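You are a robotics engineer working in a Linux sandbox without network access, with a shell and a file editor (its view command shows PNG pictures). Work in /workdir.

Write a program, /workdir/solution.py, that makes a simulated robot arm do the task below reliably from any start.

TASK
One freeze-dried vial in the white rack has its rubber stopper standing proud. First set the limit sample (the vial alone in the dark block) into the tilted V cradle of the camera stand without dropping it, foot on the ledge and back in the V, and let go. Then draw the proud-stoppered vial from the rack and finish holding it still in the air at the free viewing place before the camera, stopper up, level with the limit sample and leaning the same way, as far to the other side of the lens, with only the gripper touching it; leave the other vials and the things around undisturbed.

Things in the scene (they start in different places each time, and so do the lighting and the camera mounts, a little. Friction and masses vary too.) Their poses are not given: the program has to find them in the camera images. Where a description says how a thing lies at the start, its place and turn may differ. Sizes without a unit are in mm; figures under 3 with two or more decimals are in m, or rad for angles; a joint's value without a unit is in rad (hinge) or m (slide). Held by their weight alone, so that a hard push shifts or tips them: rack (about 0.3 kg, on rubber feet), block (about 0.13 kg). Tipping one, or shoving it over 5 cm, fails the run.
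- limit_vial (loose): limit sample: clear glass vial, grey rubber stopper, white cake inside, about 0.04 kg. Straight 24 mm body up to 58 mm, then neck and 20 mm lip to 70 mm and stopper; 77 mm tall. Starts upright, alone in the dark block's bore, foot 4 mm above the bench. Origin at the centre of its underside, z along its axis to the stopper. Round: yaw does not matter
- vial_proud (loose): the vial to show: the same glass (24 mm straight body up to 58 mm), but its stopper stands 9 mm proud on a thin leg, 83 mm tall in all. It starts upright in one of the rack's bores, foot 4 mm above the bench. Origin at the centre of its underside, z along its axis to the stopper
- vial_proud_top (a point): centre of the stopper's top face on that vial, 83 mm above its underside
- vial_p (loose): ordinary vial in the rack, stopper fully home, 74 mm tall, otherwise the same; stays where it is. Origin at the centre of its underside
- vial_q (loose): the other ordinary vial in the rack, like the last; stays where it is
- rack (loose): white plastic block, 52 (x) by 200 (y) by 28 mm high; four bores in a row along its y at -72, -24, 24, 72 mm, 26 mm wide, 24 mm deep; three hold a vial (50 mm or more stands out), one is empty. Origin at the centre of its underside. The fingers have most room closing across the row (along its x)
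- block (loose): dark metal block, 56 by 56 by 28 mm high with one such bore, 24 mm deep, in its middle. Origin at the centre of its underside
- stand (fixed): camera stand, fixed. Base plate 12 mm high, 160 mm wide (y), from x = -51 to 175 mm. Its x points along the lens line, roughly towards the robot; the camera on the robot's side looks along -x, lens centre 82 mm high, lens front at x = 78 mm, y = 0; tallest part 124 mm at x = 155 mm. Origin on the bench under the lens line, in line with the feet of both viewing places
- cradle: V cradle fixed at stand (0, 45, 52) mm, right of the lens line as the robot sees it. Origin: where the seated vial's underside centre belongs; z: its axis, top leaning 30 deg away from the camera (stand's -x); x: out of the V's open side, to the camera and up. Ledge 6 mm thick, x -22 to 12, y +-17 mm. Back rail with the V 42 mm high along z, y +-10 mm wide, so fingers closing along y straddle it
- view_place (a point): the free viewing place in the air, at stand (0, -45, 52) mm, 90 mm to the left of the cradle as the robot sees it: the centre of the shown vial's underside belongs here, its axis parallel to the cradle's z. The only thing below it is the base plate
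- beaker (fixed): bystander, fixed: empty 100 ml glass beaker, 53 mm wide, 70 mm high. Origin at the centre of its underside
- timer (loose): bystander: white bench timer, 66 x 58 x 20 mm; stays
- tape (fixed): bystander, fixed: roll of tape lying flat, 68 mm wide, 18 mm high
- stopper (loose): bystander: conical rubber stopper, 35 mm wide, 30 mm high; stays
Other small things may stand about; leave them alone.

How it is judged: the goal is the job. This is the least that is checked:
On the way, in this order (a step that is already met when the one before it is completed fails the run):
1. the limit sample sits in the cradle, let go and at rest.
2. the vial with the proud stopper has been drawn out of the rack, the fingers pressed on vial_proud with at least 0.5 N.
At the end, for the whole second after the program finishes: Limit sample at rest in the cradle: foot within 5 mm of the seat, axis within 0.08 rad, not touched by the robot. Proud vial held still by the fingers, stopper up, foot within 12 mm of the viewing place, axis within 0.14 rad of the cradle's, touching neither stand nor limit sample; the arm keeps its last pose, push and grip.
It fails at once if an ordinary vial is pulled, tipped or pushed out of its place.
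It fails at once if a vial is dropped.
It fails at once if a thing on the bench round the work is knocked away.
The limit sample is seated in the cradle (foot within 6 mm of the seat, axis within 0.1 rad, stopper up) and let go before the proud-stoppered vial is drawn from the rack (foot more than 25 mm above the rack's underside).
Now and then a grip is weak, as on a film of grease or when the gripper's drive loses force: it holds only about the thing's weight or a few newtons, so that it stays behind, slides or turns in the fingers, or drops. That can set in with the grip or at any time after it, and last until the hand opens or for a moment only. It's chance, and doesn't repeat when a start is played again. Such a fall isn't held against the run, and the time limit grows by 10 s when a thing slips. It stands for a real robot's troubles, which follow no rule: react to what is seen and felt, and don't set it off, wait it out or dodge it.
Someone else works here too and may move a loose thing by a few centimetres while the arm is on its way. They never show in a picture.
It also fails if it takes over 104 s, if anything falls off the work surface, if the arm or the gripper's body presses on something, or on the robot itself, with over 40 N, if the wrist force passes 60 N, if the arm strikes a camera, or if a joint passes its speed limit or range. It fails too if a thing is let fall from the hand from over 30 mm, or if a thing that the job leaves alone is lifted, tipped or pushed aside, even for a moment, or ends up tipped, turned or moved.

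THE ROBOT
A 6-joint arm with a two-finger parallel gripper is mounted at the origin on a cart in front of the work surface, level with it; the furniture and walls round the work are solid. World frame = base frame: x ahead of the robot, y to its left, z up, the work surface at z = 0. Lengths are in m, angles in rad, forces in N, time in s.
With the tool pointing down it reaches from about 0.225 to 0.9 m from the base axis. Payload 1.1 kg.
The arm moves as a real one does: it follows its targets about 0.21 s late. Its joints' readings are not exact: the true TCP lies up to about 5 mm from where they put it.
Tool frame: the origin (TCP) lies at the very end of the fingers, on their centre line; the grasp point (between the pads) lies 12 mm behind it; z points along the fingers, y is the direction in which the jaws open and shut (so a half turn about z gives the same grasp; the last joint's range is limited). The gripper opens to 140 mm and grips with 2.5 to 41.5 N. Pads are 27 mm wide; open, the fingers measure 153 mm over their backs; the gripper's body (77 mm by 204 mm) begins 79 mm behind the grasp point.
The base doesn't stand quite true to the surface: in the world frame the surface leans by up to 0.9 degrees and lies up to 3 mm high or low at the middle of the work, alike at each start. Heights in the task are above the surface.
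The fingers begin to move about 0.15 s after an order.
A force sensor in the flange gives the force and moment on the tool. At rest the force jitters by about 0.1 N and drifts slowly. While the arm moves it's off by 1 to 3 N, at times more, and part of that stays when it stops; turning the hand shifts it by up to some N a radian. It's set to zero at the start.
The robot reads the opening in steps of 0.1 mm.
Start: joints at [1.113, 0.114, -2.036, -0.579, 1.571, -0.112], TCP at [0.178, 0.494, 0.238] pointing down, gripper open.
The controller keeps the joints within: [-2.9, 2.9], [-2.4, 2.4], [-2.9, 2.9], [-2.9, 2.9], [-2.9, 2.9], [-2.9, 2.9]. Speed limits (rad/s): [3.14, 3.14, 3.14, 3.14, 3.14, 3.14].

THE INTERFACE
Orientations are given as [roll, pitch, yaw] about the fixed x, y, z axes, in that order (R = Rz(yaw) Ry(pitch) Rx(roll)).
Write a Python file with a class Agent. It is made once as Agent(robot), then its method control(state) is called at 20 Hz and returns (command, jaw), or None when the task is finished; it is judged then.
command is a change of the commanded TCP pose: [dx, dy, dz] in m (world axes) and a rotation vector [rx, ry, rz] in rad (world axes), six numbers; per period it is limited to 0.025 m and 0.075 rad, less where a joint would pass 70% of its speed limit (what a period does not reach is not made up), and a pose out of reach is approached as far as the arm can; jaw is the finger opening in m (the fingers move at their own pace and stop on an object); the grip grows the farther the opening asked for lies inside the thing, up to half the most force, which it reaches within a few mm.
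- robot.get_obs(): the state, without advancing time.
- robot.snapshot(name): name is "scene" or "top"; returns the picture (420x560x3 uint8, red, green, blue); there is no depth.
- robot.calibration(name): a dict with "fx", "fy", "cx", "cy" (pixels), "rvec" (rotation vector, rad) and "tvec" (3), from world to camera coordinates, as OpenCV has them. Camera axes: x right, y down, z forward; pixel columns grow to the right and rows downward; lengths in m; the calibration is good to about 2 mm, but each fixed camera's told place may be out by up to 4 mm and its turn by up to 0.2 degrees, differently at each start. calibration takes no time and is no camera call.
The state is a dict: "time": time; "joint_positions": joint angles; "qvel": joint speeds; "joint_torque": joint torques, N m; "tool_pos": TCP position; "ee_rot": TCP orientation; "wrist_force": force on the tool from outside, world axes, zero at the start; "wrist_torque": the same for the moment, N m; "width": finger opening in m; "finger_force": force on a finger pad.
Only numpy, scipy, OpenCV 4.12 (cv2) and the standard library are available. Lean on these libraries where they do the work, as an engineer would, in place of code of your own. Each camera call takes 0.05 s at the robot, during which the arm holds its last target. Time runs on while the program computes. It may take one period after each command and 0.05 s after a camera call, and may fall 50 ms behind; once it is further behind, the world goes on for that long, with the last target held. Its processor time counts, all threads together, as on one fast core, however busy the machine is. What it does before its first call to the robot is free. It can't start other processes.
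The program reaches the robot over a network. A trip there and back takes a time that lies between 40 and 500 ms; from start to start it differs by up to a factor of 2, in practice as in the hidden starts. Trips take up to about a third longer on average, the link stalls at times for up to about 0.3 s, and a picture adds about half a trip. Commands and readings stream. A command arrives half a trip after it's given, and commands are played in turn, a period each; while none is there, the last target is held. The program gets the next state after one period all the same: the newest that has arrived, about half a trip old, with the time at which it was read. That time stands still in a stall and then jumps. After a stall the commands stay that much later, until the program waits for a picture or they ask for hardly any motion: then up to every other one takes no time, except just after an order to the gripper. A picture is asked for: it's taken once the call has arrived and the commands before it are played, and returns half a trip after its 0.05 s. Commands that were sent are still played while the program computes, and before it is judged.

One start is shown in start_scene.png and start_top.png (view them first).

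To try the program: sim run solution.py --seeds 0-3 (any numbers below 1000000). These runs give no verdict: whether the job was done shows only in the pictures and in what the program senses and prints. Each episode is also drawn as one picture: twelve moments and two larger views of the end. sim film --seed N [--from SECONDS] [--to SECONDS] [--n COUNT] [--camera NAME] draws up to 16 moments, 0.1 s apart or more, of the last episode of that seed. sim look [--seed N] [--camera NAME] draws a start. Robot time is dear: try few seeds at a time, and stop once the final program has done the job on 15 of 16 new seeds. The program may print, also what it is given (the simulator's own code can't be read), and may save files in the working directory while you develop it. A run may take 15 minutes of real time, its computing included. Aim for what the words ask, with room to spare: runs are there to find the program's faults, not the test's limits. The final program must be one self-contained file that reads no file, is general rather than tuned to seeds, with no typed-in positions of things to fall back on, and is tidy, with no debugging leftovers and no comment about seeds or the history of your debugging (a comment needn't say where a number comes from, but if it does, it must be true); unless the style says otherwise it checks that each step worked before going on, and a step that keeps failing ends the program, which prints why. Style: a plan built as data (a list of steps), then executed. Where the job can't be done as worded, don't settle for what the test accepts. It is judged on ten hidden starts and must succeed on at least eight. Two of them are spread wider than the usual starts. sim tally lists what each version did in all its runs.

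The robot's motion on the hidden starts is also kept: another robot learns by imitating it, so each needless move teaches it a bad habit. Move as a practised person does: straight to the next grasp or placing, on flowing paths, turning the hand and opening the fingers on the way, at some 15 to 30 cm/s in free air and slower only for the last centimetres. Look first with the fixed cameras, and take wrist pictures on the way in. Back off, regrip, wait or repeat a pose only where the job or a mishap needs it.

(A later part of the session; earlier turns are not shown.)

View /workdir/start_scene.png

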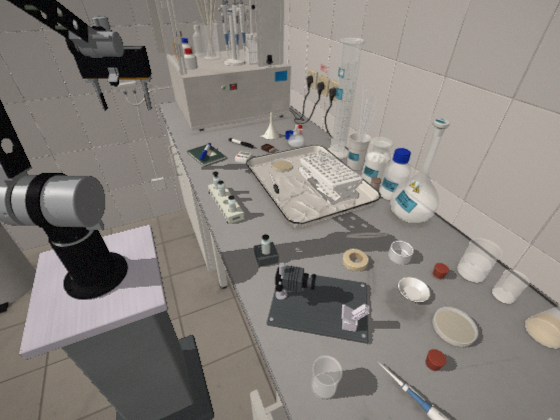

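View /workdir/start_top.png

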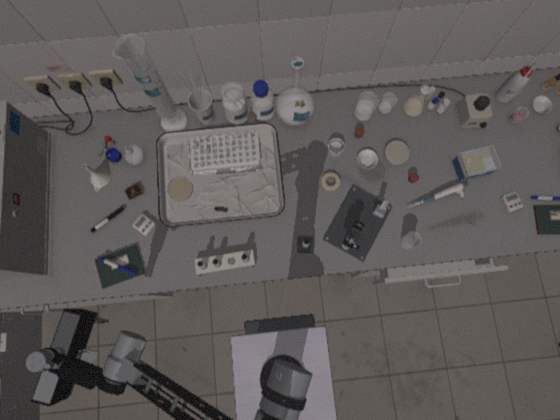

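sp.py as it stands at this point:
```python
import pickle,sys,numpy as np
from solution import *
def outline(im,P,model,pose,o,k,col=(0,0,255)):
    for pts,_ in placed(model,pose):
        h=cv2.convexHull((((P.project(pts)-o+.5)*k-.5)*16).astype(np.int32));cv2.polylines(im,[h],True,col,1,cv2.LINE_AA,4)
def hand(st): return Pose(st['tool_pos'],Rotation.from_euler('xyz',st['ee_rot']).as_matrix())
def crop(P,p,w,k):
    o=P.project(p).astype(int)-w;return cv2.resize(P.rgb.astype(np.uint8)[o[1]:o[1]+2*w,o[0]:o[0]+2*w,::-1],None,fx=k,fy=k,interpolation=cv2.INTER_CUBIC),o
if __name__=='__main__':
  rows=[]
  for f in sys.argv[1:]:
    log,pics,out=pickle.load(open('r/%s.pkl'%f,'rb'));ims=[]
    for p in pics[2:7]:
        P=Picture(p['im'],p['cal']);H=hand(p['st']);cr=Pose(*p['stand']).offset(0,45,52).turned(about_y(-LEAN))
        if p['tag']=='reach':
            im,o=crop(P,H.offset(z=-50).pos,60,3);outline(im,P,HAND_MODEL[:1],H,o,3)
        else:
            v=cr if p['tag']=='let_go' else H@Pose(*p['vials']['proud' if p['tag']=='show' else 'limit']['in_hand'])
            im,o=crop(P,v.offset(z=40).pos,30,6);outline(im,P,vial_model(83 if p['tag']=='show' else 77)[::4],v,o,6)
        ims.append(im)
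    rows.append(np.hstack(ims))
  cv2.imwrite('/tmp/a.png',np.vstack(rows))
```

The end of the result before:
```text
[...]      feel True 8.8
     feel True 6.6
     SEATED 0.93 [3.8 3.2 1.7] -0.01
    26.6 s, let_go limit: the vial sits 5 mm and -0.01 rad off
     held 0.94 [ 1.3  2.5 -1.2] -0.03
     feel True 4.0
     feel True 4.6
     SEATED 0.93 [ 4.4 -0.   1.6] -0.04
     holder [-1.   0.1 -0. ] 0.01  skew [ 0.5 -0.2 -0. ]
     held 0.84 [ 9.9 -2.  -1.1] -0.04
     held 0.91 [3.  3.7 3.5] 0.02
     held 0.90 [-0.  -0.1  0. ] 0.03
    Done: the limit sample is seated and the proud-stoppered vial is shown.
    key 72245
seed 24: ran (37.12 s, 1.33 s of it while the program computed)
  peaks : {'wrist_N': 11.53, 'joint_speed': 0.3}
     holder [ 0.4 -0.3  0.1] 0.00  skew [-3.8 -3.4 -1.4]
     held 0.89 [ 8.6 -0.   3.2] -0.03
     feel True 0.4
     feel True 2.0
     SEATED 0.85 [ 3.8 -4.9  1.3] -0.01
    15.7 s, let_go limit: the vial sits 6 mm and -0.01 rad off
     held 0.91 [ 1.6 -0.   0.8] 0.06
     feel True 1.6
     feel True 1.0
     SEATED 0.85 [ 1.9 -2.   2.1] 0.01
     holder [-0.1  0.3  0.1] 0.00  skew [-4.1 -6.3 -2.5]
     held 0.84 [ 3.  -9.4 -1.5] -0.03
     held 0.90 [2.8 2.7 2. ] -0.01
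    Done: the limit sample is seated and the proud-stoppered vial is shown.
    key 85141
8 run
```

```bash
cd /workdir; cat > t12.py <<'E'
from sp import *
import glob
np.set_printoptions(precision=1,suppress=True,linewidth=200)
ims=[]
for f in sys.argv[1:]:
    log,pics,out=pickle.load(open('r/%s.pkl'%f,'rb'))
    B=Views(*[Picture(p['im'],p['cal']) for p in pics[:2]]);cr=Pose(*pics[2]['stand']).offset(0,45,52).turned(about_y(-LEAN));n=0
    for a,b in zip(pics[2:],pics[3:]):
        if a['cam']=='top' and a['tag'] in('inspect','let_go') and n<3:
            n+=1
            top=Picture(a['im'],a['cal']);top.view=top.view@WORLD.moved(a['te']);sc=Picture(b['im'],b['cal'])
            k='limit' if np.linalg.norm(cr.deviation(hand(b['st']))[0][1])<45 else 'proud';v=b['vials'][k]
            H=hand(b['st']).moved(b['skew']) if a['tag']=='inspect' else None
            e=H@Pose(*v['in_hand']) if H else cr
            m=measure_vial(Views(top,sc),B,v['height'],e,H);t=top.slide(vial_model(v['height'],45),m.pose,4,1)
            print(f,a['tag'],k,(a['st']['tool_pos']-b['st']['tool_pos'])@cr.rot/MM,e.deviation(m.pose)[0],round(t.score,2),m.pose.deviation(t.pose)[0])
            for P,w,kk in((sc,27,6),(top,18,9)):
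                im,o=crop(P,m.pose.offset(z=40).pos,w,kk)
                if P is top: im=cv2.convertScaleAbs(im,alpha=1.6)
                for pts,_ in placed(vial_model(v['height'])[::4],m.pose):
                    for q in cv2.convexHull(((P.project(pts)-o+.5)*kk).astype(np.int32))[:,0]: cv2.circle(im,tuple(q),1,(0,0,255),-1)
                ims.append(im)
cv2.imwrite('/tmp/a.png',np.vstack([np.hstack(ims[i:i+6]) for i in range(0,len(ims)-5,6)]))
E
python3 t12.py 40437 66276 80390 72245 85141
```

View /tmp/a.png

```text
40437 inspect limit [ 0.2 -0.6  0.4] [-0.1 -5.8 -3.9] 0.81 [-0.5 -0.1  0.3]
40437 let_go limit [-0.1  0.4 -1.4] [2.7 1.5 1.8] 0.9 [-0.4 -0.   0.3]
40437 inspect proud [ 0.2 -0.5  0.1] [ 4.9 -5.4 -0.5] 0.74 [-0.1  0.6  0. ]
66276 inspect limit [ 0.2 -0.6  0.3] [9.  1.6 5. ] 0.71 [-0.5  0.   0.3]
66276 let_go limit [ 0.  0. -1.] [ 2.  -4.6  0.8] 0.86 [-0.9 -0.   0.5]
66276 inspect limit [-0.1 -0.1 -0.5] [-6.7 -6.4 -3.2] 0.81 [-1.7  0.2  0.7]
80390 inspect limit [ 0.2 -0.6  0.3] [-1.4 -2.  -0.6] 0.71 [ 0.6  0.2 -0.3]
80390 let_go limit [-0.1  0.4 -1.4] [-1.7 -0.6  1.2] 0.84 [ 0.2 -0.1 -0.1]
80390 inspect proud [ 0.2 -0.5  0.3] [14.8  0.9  3. ] 0.75 [ 0.1  0.  -0.1]
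72245 inspect limit [ 0.4 -0.9  0.4] [ 8.9 -0.   4.3] 0.79 [ 3.9 -0.  -2.4]
72245 let_go limit [-0.2  0.2 -1.5] [ 5.1 -2.3  1.6] 0.95 [ 0.6 -0.2 -0.3]
72245 inspect limit [-0.1 -0.1 -0.6] [-8.2 -5.2 -3.3] 0.82 [ 0.3  0.2 -0.1]
85141 inspect limit [ 0.2 -0.5  0.3] [ 8.6 -0.   3.2] 0.75 [-3.8 -2.6  2.1]
85141 let_go limit [-0.2  0.  -1.6] [ 3.8 -4.9  1.3] 0.85 [-1.9 -0.2  1.1]
85141 inspect limit [-0.1 -0.1 -0.5] [ 1.6 -0.   0.8] 0.79 [-5.6 -8.2  2.5]
```

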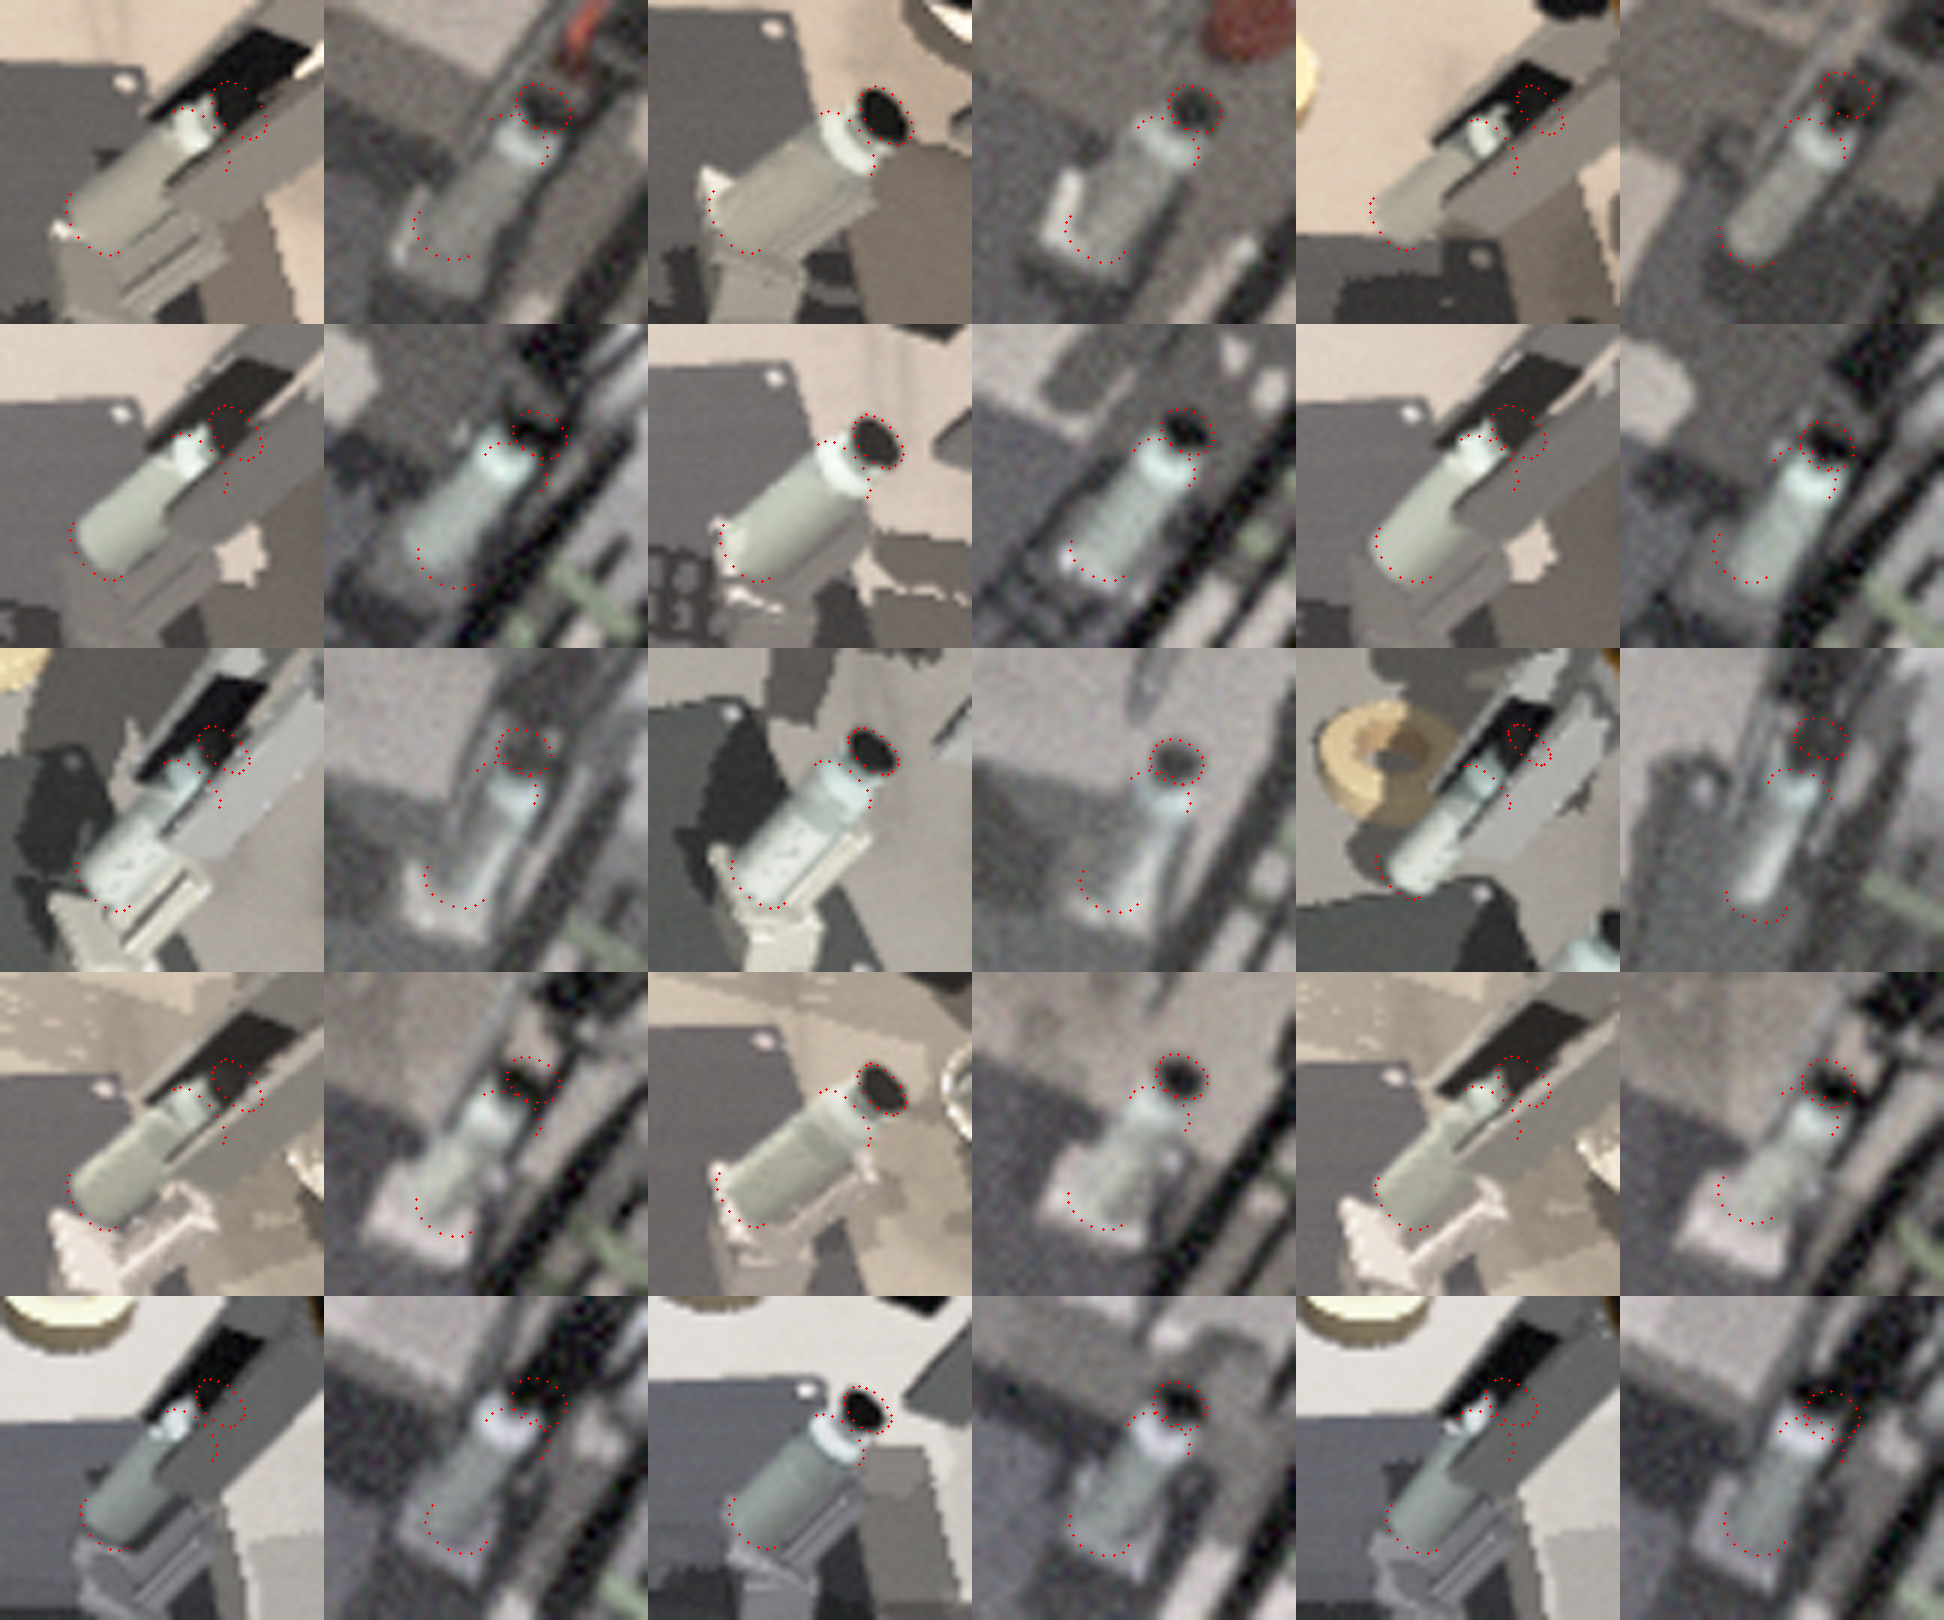

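```bash
cd /workdir; cat > t13.py <<'E'
from sp import *
import glob
np.set_printoptions(precision=1,suppress=True,linewidth=200)
C=[]
for f in sorted(glob.glob('r1/*.pkl'))+sorted(glob.glob('r/*.pkl')):
    log,pics,out=pickle.load(open(f,'rb'))
    B=Views(*[Picture(p['im'],p['cal']) for p in pics[:2]]);S=Pose(*pics[2]['stand']);cr=S.offset(0,45,52).turned(about_y(-LEAN));te=find_top_camera_error(B.top,S)
    def views(i):
        a,b=sorted(pics[i:i+2],key=lambda p:p['cam'],reverse=True)
        top=Picture(a['im'],a['cal']);top.view=top.view@WORLD.moved(te);return Views(top,Picture(b['im'],b['cal'])),a,b
    i=3
    while pics[i+2]['tag']=='let_go':
        V,a,b=views(i);V2,_,b2=views(i+2)
        seated=measure_vial(V2,B,77,cr).pose
        rel=[l for l in log if l[0]=='let_go' and b['st']['time']<l[1]['time']<b2['st']['time']]
        rel=[l for l in rel if l[1]['width']<.025][-1]
        H=hand(a['st']).moved(b['skew']);e=H@Pose(*b['vials']['limit']['in_hand'])
        truth=(cr.deviation(seated)[0]-(rel[1]['tool_pos']-H.pos+b['skew'])@cr.rot/MM-cr.deviation(e)[0])
        C.append(dict(n=f[-9:-4],V=V,B=B,H=H,e=e,truth=truth,cr=cr));i+=4
def HM(kind):
    base=[(box((-19, 19), (-101, 101), (-195, -111)), 0.2),(box((-16, 16), (-98, 98), (-195,)), 1.0)]
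    if kind==0: return base+[(box((-30,30),(-38,38),(-230,-80)),None),(box((-30,-19),(0,130),(-172,-80)),None)]
    if kind==1: return base+[(box((-30,30),(-38,38),(-230,-80)),None),(box((-30,-19),(0,130),(-185,-80)),None)]
    if kind==2: return base+[(box((-30,30),(-38,138),(-230,-80)),None)]
if __name__=='__main__':
  E=[];ims=[]
  for c in C:
    top,sc=c['V'];H=c['H'];e=c['e']
    m=measure_vial(c['V'],c['B'],77,e,H).pose;r=[e.deviation(m)[0][1]];sc_=[]
    def stereo(model,margin):
        t=top.slide(model,m,3,margin);sc_.append(round(float(t.score),2))
        p,_=triangulate(c['V'],[t.pose.offset(z=58).pos,m.offset(z=58).pos]);return ((p-e.pos)@e.rot/MM)[1]
    r.append(stereo([(cylinder(11,(25,56)),1.7),(cylinder(11,(57,62)),2.3),(cylinder(9.5,(70,77)),None)],2))
    r.append(stereo([(cylinder(11,(40,56)),1.7),(cylinder(11,(57,62)),2.3),(cylinder(9,(70,77)),.7)],1))
    for k in range(3):
        t=top.slide(HM(k),H,4);sc_.append(round(float(t.score),2));r.append(((t.pose.pos-H.pos)@e.rot/MM)[1])
        if k==0: im,o=crop(top,H.offset(z=-150).pos,48,4);im=cv2.convertScaleAbs(im,alpha=1.6);outline(im,top,HM(0),t.pose,o,4);ims.append(im)
    E.append(np.array(r)-c['truth'][1]);print(c['n'],c['truth'],E[-1],sc_)
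  E=np.array(E);print(E.mean(0),E.std(0))
  cv2.imwrite('/tmp/a.png',np.vstack([np.hstack(ims[i:i+5]) for i in(0,5,10)]))
E
python3 t13.py
```

View /tmp/a.png

```text
14687 [-1.1 -0.6 -0.8] [-1.7  0.9  0.6  0.7  0.8  0.9] [0.72, 0.8, 0.94, 0.94, 0.93]
21807 [ 0.4 -1.1  2.1] [-2.6 -0.6 -0.2 -0.6 -0.6 -0.5] [0.72, 0.86, 0.94, 0.94, 0.93]
35422 [-1.7 -2.6 -0.7] [-2.5  0.4  0.3 -1.  -1.1 -1.1] [0.75, 0.88, 0.91, 0.92, 0.95]
58652 [ 0.9 -3.6 -1.4] [-2.   0.7  0.4  0.3  0.2  0.3] [0.77, 0.86, 0.92, 0.92, 0.91]
88404 [ 0.9 -3.8 -1.8] [-0.8 -1.6 -0.4 -0.2 -0.4 -0.5] [0.73, 0.81, 0.86, 0.91, 0.92]
94003 [-8.5  1.1 -1.5] [0.5 2.2 1.8 2.3 2.4 2.4] [0.61, 0.82, 0.94, 0.94, 0.93]
04755 [1.2 0.1 2.6] [ 2.3 -1.2 -0.4 -1.4 -1.4 -1.8] [0.8, 0.77, 0.93, 0.93, 0.93]
27792 [ 1.9 -4.6 -1. ] [-0.   1.5  1.7  1.3  1.4  1.3] [0.61, 0.86, 0.93, 0.93, 0.92]
40437 [ 4.1 -3.5 -0.6] [-2.   0.2 -0.2 -1.  -1.  -1.1] [0.78, 0.91, 0.92, 0.92, 0.95]
66276 [ 4.9 -2.3  0.8] [ 4.3 -0.5 -0.1 -1.4 -1.3 -1. ] [0.76, 0.84, 0.93, 0.93, 0.91]
66276 [ 1.9 -2.  -1.1] [-4.3 -1.5 -2.3 -1.8 -1.6 -1.4] [0.71, 0.86, 0.92, 0.92, 0.91]
67816 [ 4.3 -4.2 -0.6] [ 4.4  0.9  1.1 -0.3 -0.2  0.2] [0.66, 0.85, 0.91, 0.91, 0.92]
67816 [ 1.2 -3.2 -1.4] [-3.1  1.2 -0.6 -0.3 -0.2 -0. ] [0.67, 0.82, 0.91, 0.91, 0.92]
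72245 [ 9.1 -1.5  0.8] [ 2.5 -3.4 -2.  -2.8 -2.8 -3. ] [0.58, 0.81, 0.9, 0.9, 0.9]
72245 [ 1.9 -1.4 -1. ] [-3.8 -1.6 -0.5 -0.2 -0.3 -0.3] [0.54, 0.76, 0.9, 0.9, 0.9]
72245 [ 3.3  3.5 -0.5] [ 5.5 -1.5 -0.3  0.7  0.7  0.5] [0.48, 0.76, 0.9, 0.9, 0.9]
80390 [-0.7 -0.8  0.7] [-0.5  1.6  1.9 -1.1 -1.2 -1.1] [0.51, 0.83, 0.88, 0.88, 0.87]
85141 [ 7.3 -4.7  0.5] [ 3.1 -0.8  1.1  0.1  0.  -0.2] [0.79, 0.86, 0.94, 0.94, 0.94]
85141 [ 1.2 -1.1 -1. ] [ 1.1 -3.4 -3.5 -3.2 -3.2 -3.3] [0.71, 0.87, 0.94, 0.94, 0.94]
[ 0.  -0.3 -0.1 -0.5 -0.5 -0.5] [2.9 1.6 1.4 1.3 1.3 1.3]
```

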